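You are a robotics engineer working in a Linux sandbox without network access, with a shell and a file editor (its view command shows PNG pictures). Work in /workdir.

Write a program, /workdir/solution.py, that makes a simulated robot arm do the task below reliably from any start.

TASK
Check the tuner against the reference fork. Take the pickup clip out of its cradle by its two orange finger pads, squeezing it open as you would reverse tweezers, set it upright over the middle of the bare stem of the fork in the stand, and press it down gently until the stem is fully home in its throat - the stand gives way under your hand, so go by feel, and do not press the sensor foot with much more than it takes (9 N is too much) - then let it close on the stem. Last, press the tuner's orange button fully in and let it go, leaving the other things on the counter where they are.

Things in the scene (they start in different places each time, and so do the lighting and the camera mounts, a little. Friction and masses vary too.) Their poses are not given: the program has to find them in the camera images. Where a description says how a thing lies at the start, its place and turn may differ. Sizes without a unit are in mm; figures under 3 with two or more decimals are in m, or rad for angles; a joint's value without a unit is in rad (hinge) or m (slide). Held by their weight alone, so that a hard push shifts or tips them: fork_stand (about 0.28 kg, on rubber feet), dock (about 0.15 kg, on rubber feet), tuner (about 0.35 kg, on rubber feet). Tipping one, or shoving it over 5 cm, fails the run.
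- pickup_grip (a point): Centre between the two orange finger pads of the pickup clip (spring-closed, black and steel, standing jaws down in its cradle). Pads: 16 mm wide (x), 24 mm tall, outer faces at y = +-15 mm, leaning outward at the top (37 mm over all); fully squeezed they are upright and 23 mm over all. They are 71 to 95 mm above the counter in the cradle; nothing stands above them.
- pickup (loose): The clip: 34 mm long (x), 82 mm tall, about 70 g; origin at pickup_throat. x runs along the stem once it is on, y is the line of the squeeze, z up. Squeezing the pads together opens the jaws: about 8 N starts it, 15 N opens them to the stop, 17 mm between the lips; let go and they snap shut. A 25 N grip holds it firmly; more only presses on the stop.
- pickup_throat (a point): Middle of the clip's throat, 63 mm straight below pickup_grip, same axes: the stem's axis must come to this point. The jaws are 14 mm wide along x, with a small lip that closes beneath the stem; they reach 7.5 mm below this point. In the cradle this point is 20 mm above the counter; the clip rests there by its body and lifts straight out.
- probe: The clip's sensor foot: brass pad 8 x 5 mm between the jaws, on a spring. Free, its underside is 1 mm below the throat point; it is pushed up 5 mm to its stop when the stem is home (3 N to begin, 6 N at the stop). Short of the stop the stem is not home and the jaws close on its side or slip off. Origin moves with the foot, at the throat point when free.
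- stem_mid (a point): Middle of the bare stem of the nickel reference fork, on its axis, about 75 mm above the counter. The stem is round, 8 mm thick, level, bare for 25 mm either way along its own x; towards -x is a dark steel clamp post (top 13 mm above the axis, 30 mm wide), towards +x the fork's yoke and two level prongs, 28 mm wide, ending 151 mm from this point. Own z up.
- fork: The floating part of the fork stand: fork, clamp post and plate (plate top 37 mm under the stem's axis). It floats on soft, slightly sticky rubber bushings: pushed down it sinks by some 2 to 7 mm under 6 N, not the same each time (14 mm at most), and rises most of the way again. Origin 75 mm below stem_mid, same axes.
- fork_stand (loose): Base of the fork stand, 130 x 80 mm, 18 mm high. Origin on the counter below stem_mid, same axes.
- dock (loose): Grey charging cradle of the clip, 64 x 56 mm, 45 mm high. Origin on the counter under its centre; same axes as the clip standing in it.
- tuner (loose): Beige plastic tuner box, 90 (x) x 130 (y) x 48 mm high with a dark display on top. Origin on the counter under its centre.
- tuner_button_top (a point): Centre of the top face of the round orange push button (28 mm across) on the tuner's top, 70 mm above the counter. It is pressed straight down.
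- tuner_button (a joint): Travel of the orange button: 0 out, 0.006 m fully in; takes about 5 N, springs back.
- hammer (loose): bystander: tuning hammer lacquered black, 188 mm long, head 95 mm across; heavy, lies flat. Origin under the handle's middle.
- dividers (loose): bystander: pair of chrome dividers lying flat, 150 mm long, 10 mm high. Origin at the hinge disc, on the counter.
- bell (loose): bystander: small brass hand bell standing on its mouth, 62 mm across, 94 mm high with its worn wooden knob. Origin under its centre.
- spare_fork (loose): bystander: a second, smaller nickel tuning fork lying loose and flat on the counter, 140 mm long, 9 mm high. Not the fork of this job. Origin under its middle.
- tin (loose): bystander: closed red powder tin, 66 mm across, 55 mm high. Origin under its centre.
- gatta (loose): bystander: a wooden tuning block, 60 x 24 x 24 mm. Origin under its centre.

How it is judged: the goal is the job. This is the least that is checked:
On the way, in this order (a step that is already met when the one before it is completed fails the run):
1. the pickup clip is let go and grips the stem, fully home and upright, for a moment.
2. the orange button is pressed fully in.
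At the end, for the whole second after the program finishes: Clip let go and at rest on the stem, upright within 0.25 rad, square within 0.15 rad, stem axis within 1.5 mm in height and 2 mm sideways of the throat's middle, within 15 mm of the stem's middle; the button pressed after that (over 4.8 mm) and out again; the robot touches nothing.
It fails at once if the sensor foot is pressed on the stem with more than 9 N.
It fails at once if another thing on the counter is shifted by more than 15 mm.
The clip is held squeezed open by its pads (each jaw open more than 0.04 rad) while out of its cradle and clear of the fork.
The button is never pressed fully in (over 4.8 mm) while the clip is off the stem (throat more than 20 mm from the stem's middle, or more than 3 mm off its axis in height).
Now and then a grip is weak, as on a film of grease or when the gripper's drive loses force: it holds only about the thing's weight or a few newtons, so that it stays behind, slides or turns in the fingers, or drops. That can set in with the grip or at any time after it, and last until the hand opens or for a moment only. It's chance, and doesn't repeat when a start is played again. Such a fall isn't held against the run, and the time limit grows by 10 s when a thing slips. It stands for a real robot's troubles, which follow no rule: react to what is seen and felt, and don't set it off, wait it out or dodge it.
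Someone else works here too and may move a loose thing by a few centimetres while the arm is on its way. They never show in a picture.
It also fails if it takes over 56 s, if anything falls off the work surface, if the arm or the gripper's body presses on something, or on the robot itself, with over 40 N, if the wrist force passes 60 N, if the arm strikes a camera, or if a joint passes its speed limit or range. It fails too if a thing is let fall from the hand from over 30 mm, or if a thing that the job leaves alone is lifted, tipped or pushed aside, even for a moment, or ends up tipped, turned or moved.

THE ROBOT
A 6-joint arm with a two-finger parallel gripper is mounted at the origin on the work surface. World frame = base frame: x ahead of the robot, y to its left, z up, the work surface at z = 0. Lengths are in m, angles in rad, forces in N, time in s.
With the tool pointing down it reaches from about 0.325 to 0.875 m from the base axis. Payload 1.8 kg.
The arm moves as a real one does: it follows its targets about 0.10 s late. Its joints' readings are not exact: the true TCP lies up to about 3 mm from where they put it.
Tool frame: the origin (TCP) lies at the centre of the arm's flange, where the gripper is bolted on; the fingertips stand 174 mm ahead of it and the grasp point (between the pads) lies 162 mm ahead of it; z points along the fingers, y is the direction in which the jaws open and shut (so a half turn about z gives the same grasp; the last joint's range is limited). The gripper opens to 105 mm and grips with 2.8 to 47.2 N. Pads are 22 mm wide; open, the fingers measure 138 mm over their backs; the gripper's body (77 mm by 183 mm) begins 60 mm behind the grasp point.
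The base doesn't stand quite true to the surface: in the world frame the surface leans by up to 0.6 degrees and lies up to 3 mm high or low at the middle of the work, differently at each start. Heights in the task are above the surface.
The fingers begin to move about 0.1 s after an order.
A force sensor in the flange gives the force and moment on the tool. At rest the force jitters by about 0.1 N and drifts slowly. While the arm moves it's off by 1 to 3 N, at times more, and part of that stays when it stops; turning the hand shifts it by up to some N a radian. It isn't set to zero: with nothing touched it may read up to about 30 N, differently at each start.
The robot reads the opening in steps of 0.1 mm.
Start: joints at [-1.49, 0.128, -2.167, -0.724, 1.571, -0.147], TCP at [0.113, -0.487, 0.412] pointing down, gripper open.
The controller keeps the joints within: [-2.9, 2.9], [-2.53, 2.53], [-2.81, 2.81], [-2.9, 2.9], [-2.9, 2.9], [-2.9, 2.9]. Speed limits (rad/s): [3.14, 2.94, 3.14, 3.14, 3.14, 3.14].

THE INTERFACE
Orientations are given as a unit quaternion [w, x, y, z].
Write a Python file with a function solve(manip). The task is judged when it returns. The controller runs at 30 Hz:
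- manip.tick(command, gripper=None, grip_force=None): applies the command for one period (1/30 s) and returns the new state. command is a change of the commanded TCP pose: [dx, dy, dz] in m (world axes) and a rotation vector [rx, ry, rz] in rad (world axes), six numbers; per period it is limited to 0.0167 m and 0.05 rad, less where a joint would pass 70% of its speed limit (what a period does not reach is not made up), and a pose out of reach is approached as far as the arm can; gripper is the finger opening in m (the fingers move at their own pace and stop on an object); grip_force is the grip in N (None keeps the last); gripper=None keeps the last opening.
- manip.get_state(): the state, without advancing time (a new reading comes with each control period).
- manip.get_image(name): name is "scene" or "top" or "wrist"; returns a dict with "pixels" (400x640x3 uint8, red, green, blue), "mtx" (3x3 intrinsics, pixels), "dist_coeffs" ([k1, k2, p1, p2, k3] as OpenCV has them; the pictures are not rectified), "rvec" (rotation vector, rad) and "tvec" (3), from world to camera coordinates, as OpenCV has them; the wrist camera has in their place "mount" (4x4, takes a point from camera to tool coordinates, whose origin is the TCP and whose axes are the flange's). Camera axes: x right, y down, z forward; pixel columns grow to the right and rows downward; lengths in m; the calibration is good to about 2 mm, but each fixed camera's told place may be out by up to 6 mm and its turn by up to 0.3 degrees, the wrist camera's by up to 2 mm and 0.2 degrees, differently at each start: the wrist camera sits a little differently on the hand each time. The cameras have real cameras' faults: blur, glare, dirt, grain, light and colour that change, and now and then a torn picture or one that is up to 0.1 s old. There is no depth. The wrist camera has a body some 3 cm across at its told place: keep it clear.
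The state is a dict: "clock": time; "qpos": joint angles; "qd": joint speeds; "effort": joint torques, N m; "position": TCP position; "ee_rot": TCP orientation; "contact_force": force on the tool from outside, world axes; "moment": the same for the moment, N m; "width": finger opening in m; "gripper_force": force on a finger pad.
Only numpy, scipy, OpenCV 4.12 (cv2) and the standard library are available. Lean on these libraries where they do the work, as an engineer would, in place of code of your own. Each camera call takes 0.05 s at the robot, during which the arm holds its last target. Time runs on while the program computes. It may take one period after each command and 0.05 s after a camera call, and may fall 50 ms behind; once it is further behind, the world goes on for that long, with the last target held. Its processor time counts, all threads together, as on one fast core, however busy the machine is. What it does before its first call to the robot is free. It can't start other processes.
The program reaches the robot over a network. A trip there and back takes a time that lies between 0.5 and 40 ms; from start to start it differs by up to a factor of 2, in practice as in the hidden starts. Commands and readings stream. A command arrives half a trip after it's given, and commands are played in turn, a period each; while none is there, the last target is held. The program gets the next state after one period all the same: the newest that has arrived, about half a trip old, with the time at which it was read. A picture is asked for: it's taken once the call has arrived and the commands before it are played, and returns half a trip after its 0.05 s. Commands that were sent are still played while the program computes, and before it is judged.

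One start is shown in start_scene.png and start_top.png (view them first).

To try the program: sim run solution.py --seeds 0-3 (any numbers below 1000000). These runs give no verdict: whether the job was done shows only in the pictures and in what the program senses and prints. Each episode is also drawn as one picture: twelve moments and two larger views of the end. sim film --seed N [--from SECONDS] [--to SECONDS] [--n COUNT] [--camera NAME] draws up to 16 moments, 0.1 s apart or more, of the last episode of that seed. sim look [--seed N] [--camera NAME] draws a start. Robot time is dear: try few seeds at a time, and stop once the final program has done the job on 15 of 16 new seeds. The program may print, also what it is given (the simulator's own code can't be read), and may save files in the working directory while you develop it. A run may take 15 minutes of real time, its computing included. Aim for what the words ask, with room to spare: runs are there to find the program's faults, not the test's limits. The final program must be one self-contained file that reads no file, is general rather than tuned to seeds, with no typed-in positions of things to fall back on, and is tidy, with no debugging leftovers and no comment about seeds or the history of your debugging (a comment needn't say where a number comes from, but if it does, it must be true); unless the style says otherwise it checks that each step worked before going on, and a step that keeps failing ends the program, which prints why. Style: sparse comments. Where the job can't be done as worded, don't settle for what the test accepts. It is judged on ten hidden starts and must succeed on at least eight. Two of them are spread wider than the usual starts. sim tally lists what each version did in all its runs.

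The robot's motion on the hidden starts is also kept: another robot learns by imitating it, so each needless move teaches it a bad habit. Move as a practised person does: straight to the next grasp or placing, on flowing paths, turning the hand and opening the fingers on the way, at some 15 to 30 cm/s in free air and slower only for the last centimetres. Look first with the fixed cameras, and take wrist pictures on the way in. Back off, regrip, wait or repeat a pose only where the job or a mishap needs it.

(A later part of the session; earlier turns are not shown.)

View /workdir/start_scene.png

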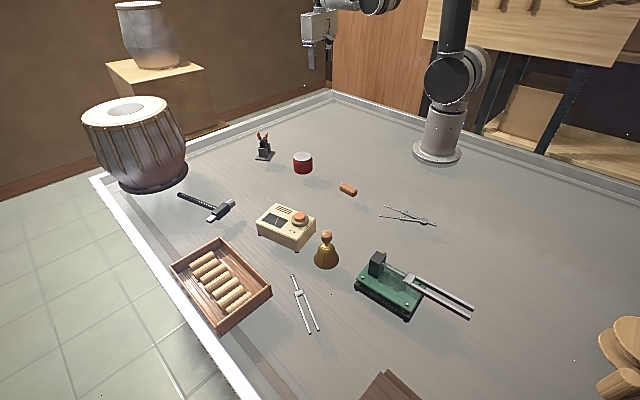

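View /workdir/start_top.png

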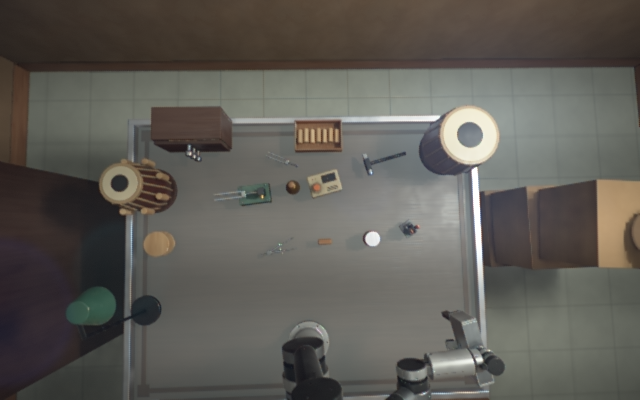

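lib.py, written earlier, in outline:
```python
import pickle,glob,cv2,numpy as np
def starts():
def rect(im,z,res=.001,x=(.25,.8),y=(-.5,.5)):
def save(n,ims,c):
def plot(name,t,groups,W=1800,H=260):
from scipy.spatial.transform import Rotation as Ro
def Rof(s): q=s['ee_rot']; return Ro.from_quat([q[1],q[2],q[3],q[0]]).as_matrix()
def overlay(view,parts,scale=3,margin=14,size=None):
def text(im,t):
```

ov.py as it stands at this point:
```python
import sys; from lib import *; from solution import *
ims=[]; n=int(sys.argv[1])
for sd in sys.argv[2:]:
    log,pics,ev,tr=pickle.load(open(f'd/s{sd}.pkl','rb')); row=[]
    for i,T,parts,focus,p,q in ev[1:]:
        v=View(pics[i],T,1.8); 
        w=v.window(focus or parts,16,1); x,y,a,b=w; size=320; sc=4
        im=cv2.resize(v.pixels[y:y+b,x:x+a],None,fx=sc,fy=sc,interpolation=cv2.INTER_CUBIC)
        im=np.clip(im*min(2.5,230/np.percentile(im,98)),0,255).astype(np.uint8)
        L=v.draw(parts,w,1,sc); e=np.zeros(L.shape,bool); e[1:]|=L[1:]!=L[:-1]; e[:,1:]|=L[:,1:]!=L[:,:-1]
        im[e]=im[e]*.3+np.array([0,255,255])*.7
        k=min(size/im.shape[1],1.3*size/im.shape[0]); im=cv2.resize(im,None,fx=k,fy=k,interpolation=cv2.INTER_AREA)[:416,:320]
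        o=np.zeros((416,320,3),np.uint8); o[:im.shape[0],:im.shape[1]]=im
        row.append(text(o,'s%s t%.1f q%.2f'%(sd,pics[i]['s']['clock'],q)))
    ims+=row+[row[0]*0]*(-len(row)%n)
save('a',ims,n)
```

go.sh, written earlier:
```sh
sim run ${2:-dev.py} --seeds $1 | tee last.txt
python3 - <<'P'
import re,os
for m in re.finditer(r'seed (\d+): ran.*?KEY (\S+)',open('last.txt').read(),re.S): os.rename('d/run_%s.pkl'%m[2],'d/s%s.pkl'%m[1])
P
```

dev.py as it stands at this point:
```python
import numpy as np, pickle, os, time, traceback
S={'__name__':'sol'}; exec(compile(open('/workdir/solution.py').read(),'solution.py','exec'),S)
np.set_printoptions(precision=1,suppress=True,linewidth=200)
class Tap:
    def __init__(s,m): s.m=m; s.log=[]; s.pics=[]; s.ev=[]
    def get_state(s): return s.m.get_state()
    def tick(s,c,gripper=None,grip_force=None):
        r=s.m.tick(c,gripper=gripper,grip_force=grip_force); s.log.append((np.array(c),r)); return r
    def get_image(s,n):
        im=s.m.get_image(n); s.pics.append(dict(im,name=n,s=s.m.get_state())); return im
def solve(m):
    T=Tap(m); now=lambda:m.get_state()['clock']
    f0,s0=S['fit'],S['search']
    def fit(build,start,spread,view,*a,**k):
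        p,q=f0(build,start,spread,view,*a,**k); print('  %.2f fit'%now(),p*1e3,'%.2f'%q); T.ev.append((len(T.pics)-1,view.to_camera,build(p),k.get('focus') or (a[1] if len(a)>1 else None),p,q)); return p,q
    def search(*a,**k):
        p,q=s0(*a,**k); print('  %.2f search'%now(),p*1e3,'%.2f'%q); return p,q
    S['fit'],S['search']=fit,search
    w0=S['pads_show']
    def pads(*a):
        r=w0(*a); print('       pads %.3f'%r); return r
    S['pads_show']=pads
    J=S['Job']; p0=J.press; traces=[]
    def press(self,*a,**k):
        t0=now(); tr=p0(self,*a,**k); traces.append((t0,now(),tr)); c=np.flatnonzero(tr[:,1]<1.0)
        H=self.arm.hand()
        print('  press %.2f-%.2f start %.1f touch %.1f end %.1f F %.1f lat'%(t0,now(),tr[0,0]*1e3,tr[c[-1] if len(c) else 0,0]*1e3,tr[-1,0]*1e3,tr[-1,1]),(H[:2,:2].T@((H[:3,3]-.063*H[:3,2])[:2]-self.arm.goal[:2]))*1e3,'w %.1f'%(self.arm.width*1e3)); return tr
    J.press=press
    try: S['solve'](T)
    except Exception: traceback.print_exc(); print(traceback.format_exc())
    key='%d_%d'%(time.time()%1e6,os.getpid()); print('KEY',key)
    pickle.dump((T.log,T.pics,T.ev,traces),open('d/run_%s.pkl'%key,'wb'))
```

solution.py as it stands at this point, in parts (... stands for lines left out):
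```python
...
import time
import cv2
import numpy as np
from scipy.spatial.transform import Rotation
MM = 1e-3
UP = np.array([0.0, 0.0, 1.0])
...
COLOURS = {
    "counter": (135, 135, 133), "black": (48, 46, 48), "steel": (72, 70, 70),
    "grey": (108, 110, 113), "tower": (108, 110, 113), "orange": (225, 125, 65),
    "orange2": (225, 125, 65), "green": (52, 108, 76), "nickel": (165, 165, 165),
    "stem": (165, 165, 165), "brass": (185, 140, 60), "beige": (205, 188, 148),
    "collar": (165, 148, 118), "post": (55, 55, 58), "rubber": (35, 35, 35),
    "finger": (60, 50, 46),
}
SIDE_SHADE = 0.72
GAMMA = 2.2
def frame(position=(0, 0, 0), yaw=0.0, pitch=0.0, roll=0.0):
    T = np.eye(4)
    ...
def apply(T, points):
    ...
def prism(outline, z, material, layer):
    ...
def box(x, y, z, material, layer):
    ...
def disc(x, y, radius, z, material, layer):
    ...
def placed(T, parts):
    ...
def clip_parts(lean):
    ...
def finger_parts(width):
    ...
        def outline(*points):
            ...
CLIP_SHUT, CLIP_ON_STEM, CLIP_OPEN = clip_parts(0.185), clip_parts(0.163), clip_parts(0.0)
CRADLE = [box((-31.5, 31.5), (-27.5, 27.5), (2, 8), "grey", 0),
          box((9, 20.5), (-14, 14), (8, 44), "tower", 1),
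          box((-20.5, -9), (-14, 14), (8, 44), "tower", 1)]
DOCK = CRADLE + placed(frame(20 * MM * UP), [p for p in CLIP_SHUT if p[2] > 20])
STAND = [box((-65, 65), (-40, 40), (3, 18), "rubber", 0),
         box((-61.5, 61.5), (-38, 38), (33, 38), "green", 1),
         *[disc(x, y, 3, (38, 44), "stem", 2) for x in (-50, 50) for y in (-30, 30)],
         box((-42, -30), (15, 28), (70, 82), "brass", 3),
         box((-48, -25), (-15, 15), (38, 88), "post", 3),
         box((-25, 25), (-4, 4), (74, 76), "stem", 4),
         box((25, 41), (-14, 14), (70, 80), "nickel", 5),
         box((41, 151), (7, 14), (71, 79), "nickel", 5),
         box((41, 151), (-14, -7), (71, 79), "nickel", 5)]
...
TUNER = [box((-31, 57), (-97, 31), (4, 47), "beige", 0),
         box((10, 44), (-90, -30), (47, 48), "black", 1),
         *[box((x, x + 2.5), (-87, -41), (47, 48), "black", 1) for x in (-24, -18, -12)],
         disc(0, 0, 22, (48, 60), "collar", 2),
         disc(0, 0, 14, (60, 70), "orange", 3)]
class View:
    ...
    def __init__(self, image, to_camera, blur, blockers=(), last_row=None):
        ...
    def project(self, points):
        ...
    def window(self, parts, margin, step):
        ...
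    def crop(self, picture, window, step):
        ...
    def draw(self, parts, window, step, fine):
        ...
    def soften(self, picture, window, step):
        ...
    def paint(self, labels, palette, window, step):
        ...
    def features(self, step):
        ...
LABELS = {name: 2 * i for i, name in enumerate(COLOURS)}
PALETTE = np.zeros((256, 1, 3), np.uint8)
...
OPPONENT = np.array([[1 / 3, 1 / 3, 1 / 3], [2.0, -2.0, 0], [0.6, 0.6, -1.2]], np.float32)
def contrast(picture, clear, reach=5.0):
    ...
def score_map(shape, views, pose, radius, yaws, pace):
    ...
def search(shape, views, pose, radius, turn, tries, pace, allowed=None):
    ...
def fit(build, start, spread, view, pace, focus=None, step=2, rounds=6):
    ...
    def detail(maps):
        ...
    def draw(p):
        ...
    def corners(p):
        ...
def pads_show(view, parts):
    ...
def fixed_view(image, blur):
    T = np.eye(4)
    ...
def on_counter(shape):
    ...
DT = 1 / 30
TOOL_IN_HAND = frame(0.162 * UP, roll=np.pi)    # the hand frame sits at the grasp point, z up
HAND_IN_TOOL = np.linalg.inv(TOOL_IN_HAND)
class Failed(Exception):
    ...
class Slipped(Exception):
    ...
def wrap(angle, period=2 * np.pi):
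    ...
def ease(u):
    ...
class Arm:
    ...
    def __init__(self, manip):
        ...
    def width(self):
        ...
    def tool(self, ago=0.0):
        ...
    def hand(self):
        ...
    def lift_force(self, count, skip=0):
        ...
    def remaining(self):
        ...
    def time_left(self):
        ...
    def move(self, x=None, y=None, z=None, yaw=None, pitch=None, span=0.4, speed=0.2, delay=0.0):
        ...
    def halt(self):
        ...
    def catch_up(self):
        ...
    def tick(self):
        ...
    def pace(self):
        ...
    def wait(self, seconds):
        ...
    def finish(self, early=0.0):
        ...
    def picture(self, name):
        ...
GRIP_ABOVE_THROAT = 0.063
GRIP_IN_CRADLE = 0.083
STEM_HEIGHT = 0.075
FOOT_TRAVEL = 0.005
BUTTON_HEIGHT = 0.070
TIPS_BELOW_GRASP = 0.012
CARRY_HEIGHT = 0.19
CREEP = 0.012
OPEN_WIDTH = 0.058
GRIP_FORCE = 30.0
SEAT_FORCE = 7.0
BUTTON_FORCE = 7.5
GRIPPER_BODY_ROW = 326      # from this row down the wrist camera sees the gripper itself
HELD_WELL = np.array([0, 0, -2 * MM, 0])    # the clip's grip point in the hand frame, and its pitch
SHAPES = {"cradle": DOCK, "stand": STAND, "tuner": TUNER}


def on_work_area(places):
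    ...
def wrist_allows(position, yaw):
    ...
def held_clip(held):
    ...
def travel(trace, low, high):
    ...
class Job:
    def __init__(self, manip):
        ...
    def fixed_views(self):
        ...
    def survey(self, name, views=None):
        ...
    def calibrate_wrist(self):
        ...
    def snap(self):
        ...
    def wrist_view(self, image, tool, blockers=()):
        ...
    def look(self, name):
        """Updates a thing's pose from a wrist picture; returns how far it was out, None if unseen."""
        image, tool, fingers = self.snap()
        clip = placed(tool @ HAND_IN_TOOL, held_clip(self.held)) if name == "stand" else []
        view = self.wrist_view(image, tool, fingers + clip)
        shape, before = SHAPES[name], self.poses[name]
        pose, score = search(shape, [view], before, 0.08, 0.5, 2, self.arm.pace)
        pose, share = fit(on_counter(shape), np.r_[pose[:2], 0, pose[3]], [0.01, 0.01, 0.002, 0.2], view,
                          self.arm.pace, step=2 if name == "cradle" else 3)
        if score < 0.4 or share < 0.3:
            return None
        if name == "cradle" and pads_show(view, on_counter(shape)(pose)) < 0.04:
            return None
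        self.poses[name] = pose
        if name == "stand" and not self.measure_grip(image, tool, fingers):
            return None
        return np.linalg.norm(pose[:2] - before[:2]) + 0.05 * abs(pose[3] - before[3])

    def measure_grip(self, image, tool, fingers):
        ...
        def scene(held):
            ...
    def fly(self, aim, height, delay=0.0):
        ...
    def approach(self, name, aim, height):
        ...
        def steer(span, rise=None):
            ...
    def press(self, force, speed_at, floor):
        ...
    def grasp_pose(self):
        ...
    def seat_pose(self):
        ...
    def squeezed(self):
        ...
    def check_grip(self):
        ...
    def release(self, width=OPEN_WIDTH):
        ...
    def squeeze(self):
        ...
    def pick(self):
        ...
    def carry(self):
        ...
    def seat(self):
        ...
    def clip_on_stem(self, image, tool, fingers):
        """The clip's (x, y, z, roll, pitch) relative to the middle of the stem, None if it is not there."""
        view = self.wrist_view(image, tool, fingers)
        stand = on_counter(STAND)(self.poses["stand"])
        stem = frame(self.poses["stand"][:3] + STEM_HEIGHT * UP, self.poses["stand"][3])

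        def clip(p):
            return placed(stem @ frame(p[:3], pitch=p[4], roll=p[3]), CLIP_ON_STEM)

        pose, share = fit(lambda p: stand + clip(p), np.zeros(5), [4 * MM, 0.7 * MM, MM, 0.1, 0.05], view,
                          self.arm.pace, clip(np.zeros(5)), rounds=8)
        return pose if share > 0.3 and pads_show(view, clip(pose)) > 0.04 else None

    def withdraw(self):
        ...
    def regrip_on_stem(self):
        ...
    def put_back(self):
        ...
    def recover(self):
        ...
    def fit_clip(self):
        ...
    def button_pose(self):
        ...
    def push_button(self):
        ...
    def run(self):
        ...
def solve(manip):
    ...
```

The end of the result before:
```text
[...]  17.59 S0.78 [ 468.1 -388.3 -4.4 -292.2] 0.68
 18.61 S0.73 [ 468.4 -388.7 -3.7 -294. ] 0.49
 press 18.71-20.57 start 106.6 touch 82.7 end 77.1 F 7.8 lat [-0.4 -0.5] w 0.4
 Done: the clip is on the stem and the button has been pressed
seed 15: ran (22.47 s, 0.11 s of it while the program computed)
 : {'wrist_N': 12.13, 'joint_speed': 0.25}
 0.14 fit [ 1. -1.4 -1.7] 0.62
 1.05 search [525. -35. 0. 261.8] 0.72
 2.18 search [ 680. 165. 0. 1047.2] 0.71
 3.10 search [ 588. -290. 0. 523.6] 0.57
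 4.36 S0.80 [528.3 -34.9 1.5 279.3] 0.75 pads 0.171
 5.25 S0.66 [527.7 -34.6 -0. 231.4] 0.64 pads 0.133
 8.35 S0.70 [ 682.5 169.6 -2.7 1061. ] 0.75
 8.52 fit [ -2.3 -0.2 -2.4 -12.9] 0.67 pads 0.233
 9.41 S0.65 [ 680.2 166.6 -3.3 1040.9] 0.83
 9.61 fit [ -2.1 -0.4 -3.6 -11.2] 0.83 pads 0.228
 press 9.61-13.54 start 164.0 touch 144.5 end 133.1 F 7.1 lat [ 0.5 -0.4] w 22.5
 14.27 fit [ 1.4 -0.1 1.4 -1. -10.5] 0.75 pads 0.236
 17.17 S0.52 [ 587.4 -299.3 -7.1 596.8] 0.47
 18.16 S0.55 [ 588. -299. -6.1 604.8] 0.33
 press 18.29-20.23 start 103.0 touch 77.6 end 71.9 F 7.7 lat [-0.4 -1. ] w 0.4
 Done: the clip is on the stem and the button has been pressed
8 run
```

```bash
cd /workdir; cat > knee.py <<'E'
import sys; from lib import *
ims=[]
for sd in sys.argv[1:]:
    log,pics,ev,tr=pickle.load(open(f'd/s{sd}.pkl','rb'))
    for t0,t1,T in tr:
        if T[0,0]<.125: continue
        T=T[T[:,0]<T[-1,0]+.014]
        plot('tmp',(T[0,0]-T[:,0])*1e3,[(f's{sd} F over depth',T[:,1])],W=900,H=300); ims.append(cv2.imread('pics/tmp.png')[...,::-1])
save('b',ims,2)
E
python3 knee.py 8 9 10 11 12 13 14 15; python3 ov.py 5 12 15; ls pics | grep film | tail -20
```

View /workdir/pics/b.png

View /workdir/pics/a.png

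```text
film_15_0.png
film_16_0.png
film_20_0.png
film_20_1.png
film_20_2.png
film_20_3.png
film_24_4.png
film_24_5.png
film_24_6.png
film_24_7.png
film_32_10.png
film_32_11.png
film_32_12.png
film_32_13.png
film_32_14.png
film_32_15.png
film_32_8.png
film_32_9.png
```

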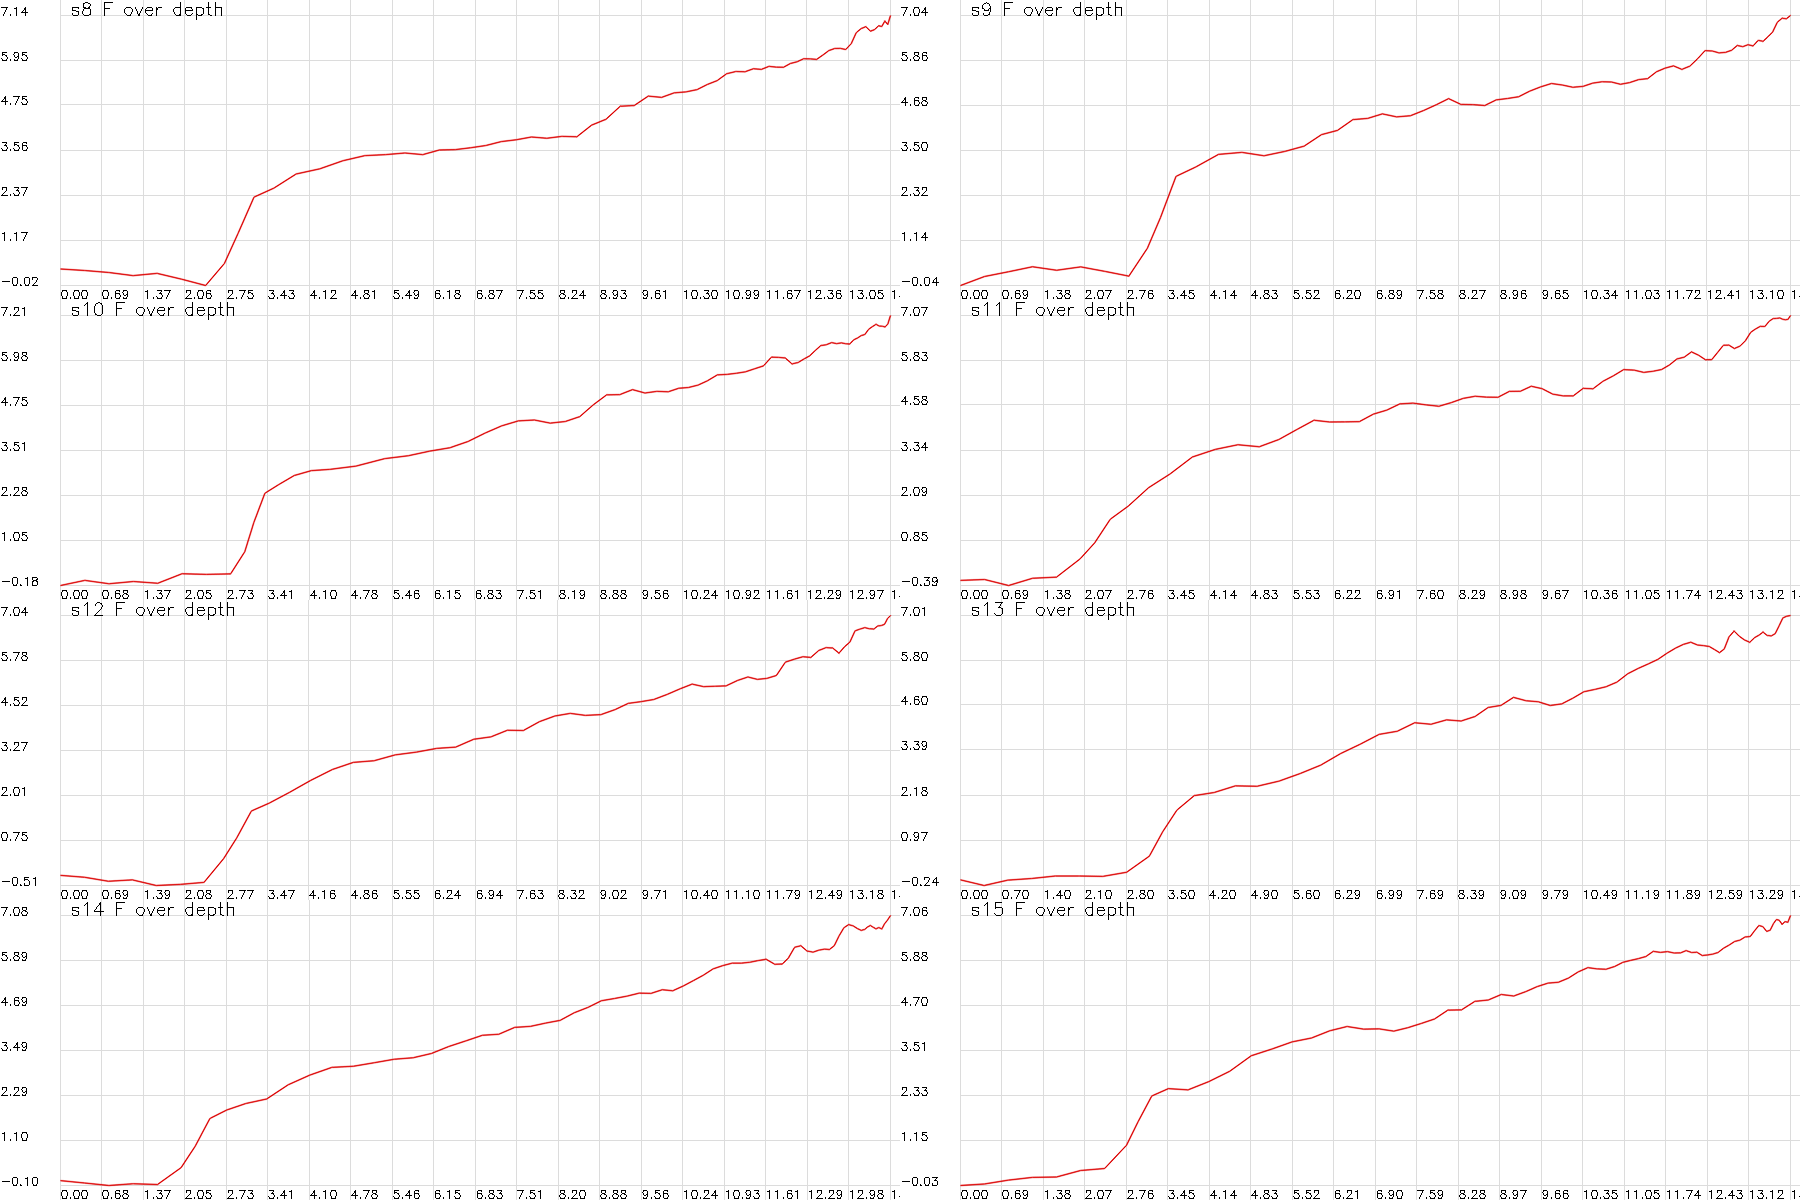

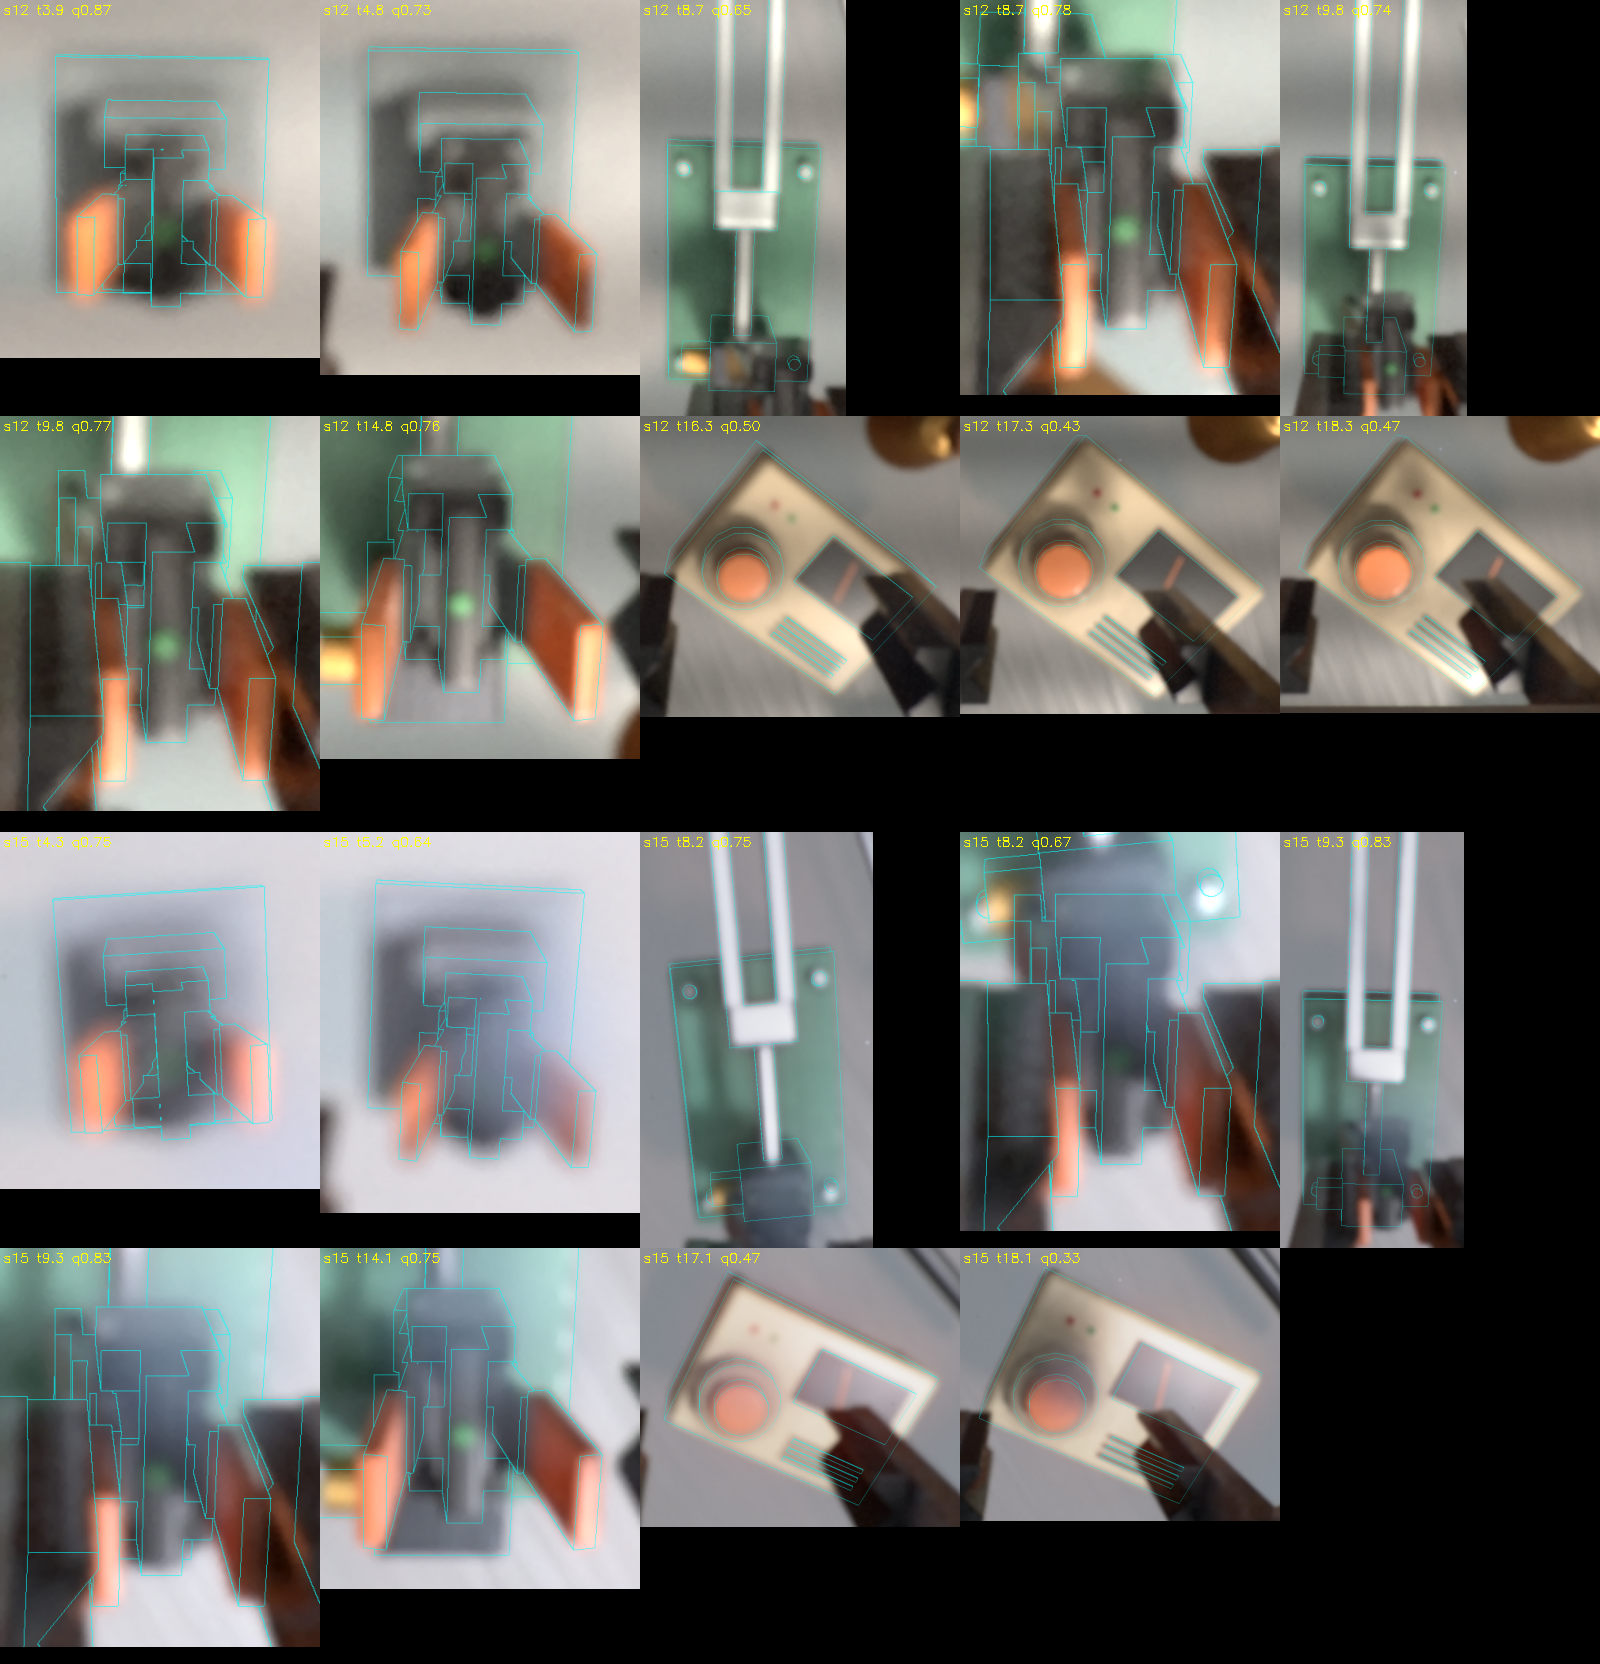

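```bash
cd /workdir; python3 - <<'E'
s=open('solution.py').read()
def R(a,b):
    global s
    assert s.count(a)==1,a
    s=s.replace(a,b)
R('SEAT_FORCE = 7.0','SEAT_FORCE = 7.2');R('(7.7 - f)','(7.9 - f)');R('BUTTON_FORCE = 7.5','BUTTON_FORCE = 8.0')
R('score < 0.4 or share < 0.3','score < 0.4 or share < 0.2'); R('share > 0.3 and pads','share > 0.15 and pads'); R('> 0.0045','> 0.0035')
open('solution.py','w').write(s)
s=open('dev.py').read()
s=s.replace("s.ev=[]\n","""s.ev=[]; s.t0=None; s.done=False; s.on=None
""").replace("        r=s.m.tick(","""        F=FAULT; st=s.m.get_state(); t=st['clock']
        if F and not s.done:
            if s.t0 is None and gripper==0: s.t0=t
            if s.t0 is not None and s.on is None and (t-s.t0>=F['t'] if 't' in F else t-s.t0>3 and st['position'][2]-.162<F['z']): s.on=t; print('  FAULT on %.2f'%t)
            if s.on is not None:
                if gripper>.04 or t-s.on>F.get('dur',99): s.done=True; print('  FAULT off %.2f'%t)
                elif F.get('drop'): gripper=.045
                else: grip_force=2.8
        r=s.m.tick(""").replace("class Tap:","FAULT=eval(open('/workdir/fault.txt').read())\nclass Tap:")
open('dev.py','w').write(s)
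E
i=0; for f in "dict(t=0)" "dict(t=1.7)" "dict(t=1.7,dur=.25)" "dict(z=.139)" "dict(z=.158)"; do echo "$f" > fault.txt; echo "== $f"; bash go.sh $((16+i)) | grep -v search; i=$((i+1)); done; echo None > fault.txt
```

View /workdir/pics/film_32_12.png

```text
== dict(t=0)
seed 16: ran (23.62 s)
 : {'wrist_N': 11.28, 'joint_speed': 0.29}; upsets: ['fork_stand was moved 20 mm at 9.3 s']
 0.10 fit [-0.3 -0.1 -1.5] 0.64
 3.67 S0.61 [ 478.1 -413.1 2.1 606.8] 0.74 pads 0.154
 4.55 S0.57 [ 476.8 -413.2 0.7 556.7] 0.68 pads 0.158
 FAULT on 5.32
 FAULT off 5.98
 10.31 S0.68 [ 673.1 141.8 0.3 1366.6] 0.61
 10.47 fit [ -3.4 -0.3 -2.1 -43. ] 0.72 pads 0.152
 11.39 S0.77 [ 672.5 141.5 0.2 1366.9] 0.62
 11.56 fit [ -3.1 -0.3 -2.5 -37.7] 0.65 pads 0.168
 press 11.56-15.69 start 166.0 touch 142.4 end 130.2 F 7.3 lat [ 0.3 -0.5] w 22.5
 16.38 fit [ 2.9 -0.5 2.1 -20.6 -12.3] 0.70 pads 0.169
 18.30 S0.65 [ 580.7 -121.7 -1.2 412.6] 0.59
 19.29 S0.63 [ 581.3 -125.6 -5.8 397.5] 0.51
 press 19.43-21.39 start 108.4 touch 84.8 end 79.1 F 8.1 lat [ 0. -1.3] w 0.4
 Done: the clip is on the stem and the button has been pressed
1 run

== dict(t=1.7)
seed 17: ran (31.62 s)
 : {'wrist_N': 18.25, 'joint_speed': 0.27}
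 0.17 fit [ 1.7 -0.3 -1.8] 0.61
 4.05 S0.80 [ 545.9 -123. -1.6 300.8] 0.89 pads 0.189
 5.01 S0.76 [ 546.3 -122.8 1.5 293.2] 0.63 pads 0.182
 FAULT on 7.51
 Mishap at 7.6 s: the fingers stand 39.7 mm apart
 press 9.34-13.21 start 159.3 touch 83.4 end 83.1 F 3.7 lat [ 0.9 -0.7] w 35.8
 FAULT off 13.21
 13.81 S0.69 [ 546.7 -123.6 0.7 298.3] 0.63 pads 0.199
 15.21 S0.78 [ 546.7 -123.8 0.4 289.6] 0.69 pads 0.187
 18.23 S0.77 [ 618.4 75.7 -0.6 1415.6] 0.65
 18.47 fit [-2.3 -0.2 -3.7 15.9] 0.68 pads 0.211
 19.39 S0.79 [ 617.7 73.9 -0.5 1403.7] 0.65
 19.59 fit [ -2.2 -0.4 -3.7 -14.7] 0.85 pads 0.211
 press 19.59-23.49 start 166.5 touch 144.2 end 133.1 F 7.3 lat [ 0.4 -0.5] w 22.5
 24.22 fit [ -0.8 -0.8 2.1 -19.1 43.5] 0.78 pads 0.236
 26.38 S0.75 [ 533.9 -239.1 -3. 93.1] 0.64
 27.35 S0.80 [ 534.4 -239.6 -4.7 85.7] 0.59
 press 27.42-29.38 start 108.2 touch 81.7 end 76.0 F 8.3 lat [-0.3 -0.9] w 0.4
 Done: the clip is on the stem and the button has been pressed
1 run

== dict(t=1.7,dur=.25)
seed 18: ran (22.32 s, 0.05 s of it while the program computed)
 : {'wrist_N': 13.65, 'joint_speed': 0.24}; upsets: ['fork_stand was moved 35 mm at 8.0 s']
 0.10 fit [-0.6 0.3 -1.3] 0.66
 3.37 S0.65 [ 470.6 -239.2 0.5 -473.2] 0.71 pads 0.132
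 4.28 S0.55 [ 470.6 -238.9 1.9 -479.3] 0.67 pads 0.130
 FAULT on 6.75
 Mishap at 6.8 s: the fingers stand 40.6 mm apart
 FAULT off 7.02
 8.49 S0.70 [ 558.9 93.7 5.1 1099.9] 0.65
 8.69 fit [ -1.2 -0.1 -2. -17.9] 0.59 pads 0.139
 9.61 S0.71 [ 558.8 93.8 1.2 1079.9] 0.76
 9.78 fit [-0.9 -0.2 -1.7 3.3] 0.64 pads 0.137
 press 9.78-13.64 start 170.7 touch 147.2 end 135.8 F 7.3 lat [ 0.7 -0.3] w 22.5
 14.32 fit [ 1.3 -0.1 2.1 -12.1 18.3] 0.69 pads 0.145
 17.11 S0.71 [ 578.3 -355.2 -4.5 76.8] 0.64
 18.09 S0.70 [ 578.9 -355. -1.7 72. ] 0.45
 press 18.23-20.09 start 105.1 touch 83.6 end 77.9 F 8.4 lat [-0.3 -1.2] w 0.4
 Done: the clip is on the stem and the button has been pressed
1 run

== dict(z=.139)
seed 19: ran (27.62 s, 0.05 s of it while the program computed)
 : {'wrist_N': 13.51, 'joint_speed': 0.23}
 0.17 fit [ 0.5 -0.8 -0.4] 0.58
 3.22 S0.78 [ 428.7 -220.4 -1.8 47.1] 0.88 pads 0.191
 4.13 S0.75 [ 428.8 -219.8 0.6 40.8] 0.67 pads 0.186
 8.22 S0.71 [ 481.5 217.9 1.4 1072.1] 0.62
 8.38 fit [ -2.6 -0.6 -3.5 -20. ] 0.70 pads 0.170
 9.29 S0.73 [ 481. 216.9 -0.5 1053.5] 0.69
 9.53 fit [ -2.2 -0.6 -3. -16.4] 0.67 pads 0.165
 FAULT on 12.26
 Mishap at 12.3 s: the fingers stand 27.5 mm apart
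 FAULT off 12.59
 13.91 S0.69 [ 480.6 217.1 -0.7 1045.7] 0.53
 14.07 fit [-0.2 -0.5 -3.9 -5.5] 0.76 pads 0.169
 14.99 S0.76 [ 480.7 216.7 -0.4 1050.1] 0.69
 15.12 fit [ -0.4 -0.5 -4.1 -17.4] 0.71 pads 0.169
 press 15.12-18.73 start 165.4 touch 146.2 end 136.4 F 7.3 lat [ 0.7 -0.6] w 22.5
 19.40 fit [ 1.1 0.3 1.2 -15.3 -12.3] 0.82 pads 0.193
 22.38 S0.55 [ 522. -263.5 -4. -307.9] 0.50
 23.27 S0.60 [ 521.6 -264.9 -8. -314.5] 0.62
 press 23.37-25.40 start 106.7 touch 80.3 end 75.2 F 8.4 lat [ 0.2 -0.9] w 0.4
 Done: the clip is on the stem and the button has been pressed
1 run

== dict(z=.158)
seed 20: ran (36.73 s)
 : {'wrist_N': 17.51, 'joint_speed': 0.23}; upsets: ['fork_stand was moved 26 mm at 7.0 s']
 0.10 fit [ 0.7 0.1 -1. ] 0.60
 3.30 S0.77 [ 485.9 -263.7 1. 69.7] 0.74 pads 0.164
 4.22 S0.72 [ 485.1 -264. -0. 58.1] 0.81 pads 0.162
 7.94 S0.71 [ 449.8 117.3 0.3 1584.1] 0.59
 8.11 fit [ -1.9 0.1 -1.8 -33.4] 0.76 pads 0.166
 9.03 S0.69 [ 449.6 115.8 -1. 1566.1] 0.61
 9.22 fit [ -2. -0.1 -2.3 -24.5] 0.71 pads 0.159
 FAULT on 9.93
 Mishap at 10.0 s: the fingers stand 40.0 mm apart
 press 12.89-16.73 start 157.9 touch 81.8 end 81.6 F 2.6 lat [ 0.8 -0.5] w 35.1
 FAULT off 16.73
 17.27 S0.62 [ 486.3 -264.2 1.6 62.1] 0.81 pads 0.169
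 18.67 S0.71 [ 485.9 -264.6 0.1 70.1] 0.82 pads 0.161
 22.42 S0.74 [ 449.4 116.3 -0.7 1572.8] 0.66
 22.58 fit [-2.3 -0. -1.9 1.2] 0.70 pads 0.163
 23.51 S0.70 [ 449.8 116. -0.9 1569.9] 0.58
 23.61 fit [ -1.9 -0. -2.4 -12.5] 0.72 pads 0.161
 press 23.61-28.01 start 164.1 touch 140.8 end 129.0 F 7.3 lat [ 0.4 -0.4] w 22.5
 28.69 fit [ 3.2 -1. -0.2 -25.7 -13.3] 0.72 pads 0.175
 31.42 S0.76 [ 639.3 -266.7 -0.5 -221.3] 0.59
 32.37 S0.76 [ 639.3 -265.7 -0.6 -228.8] 0.47
 press 32.47-34.50 start 110.2 touch 84.7 end 78.8 F 8.3 lat [-0.3 -1. ] w 0.4
 Done: the clip is on the stem and the button has been pressed
1 run
```

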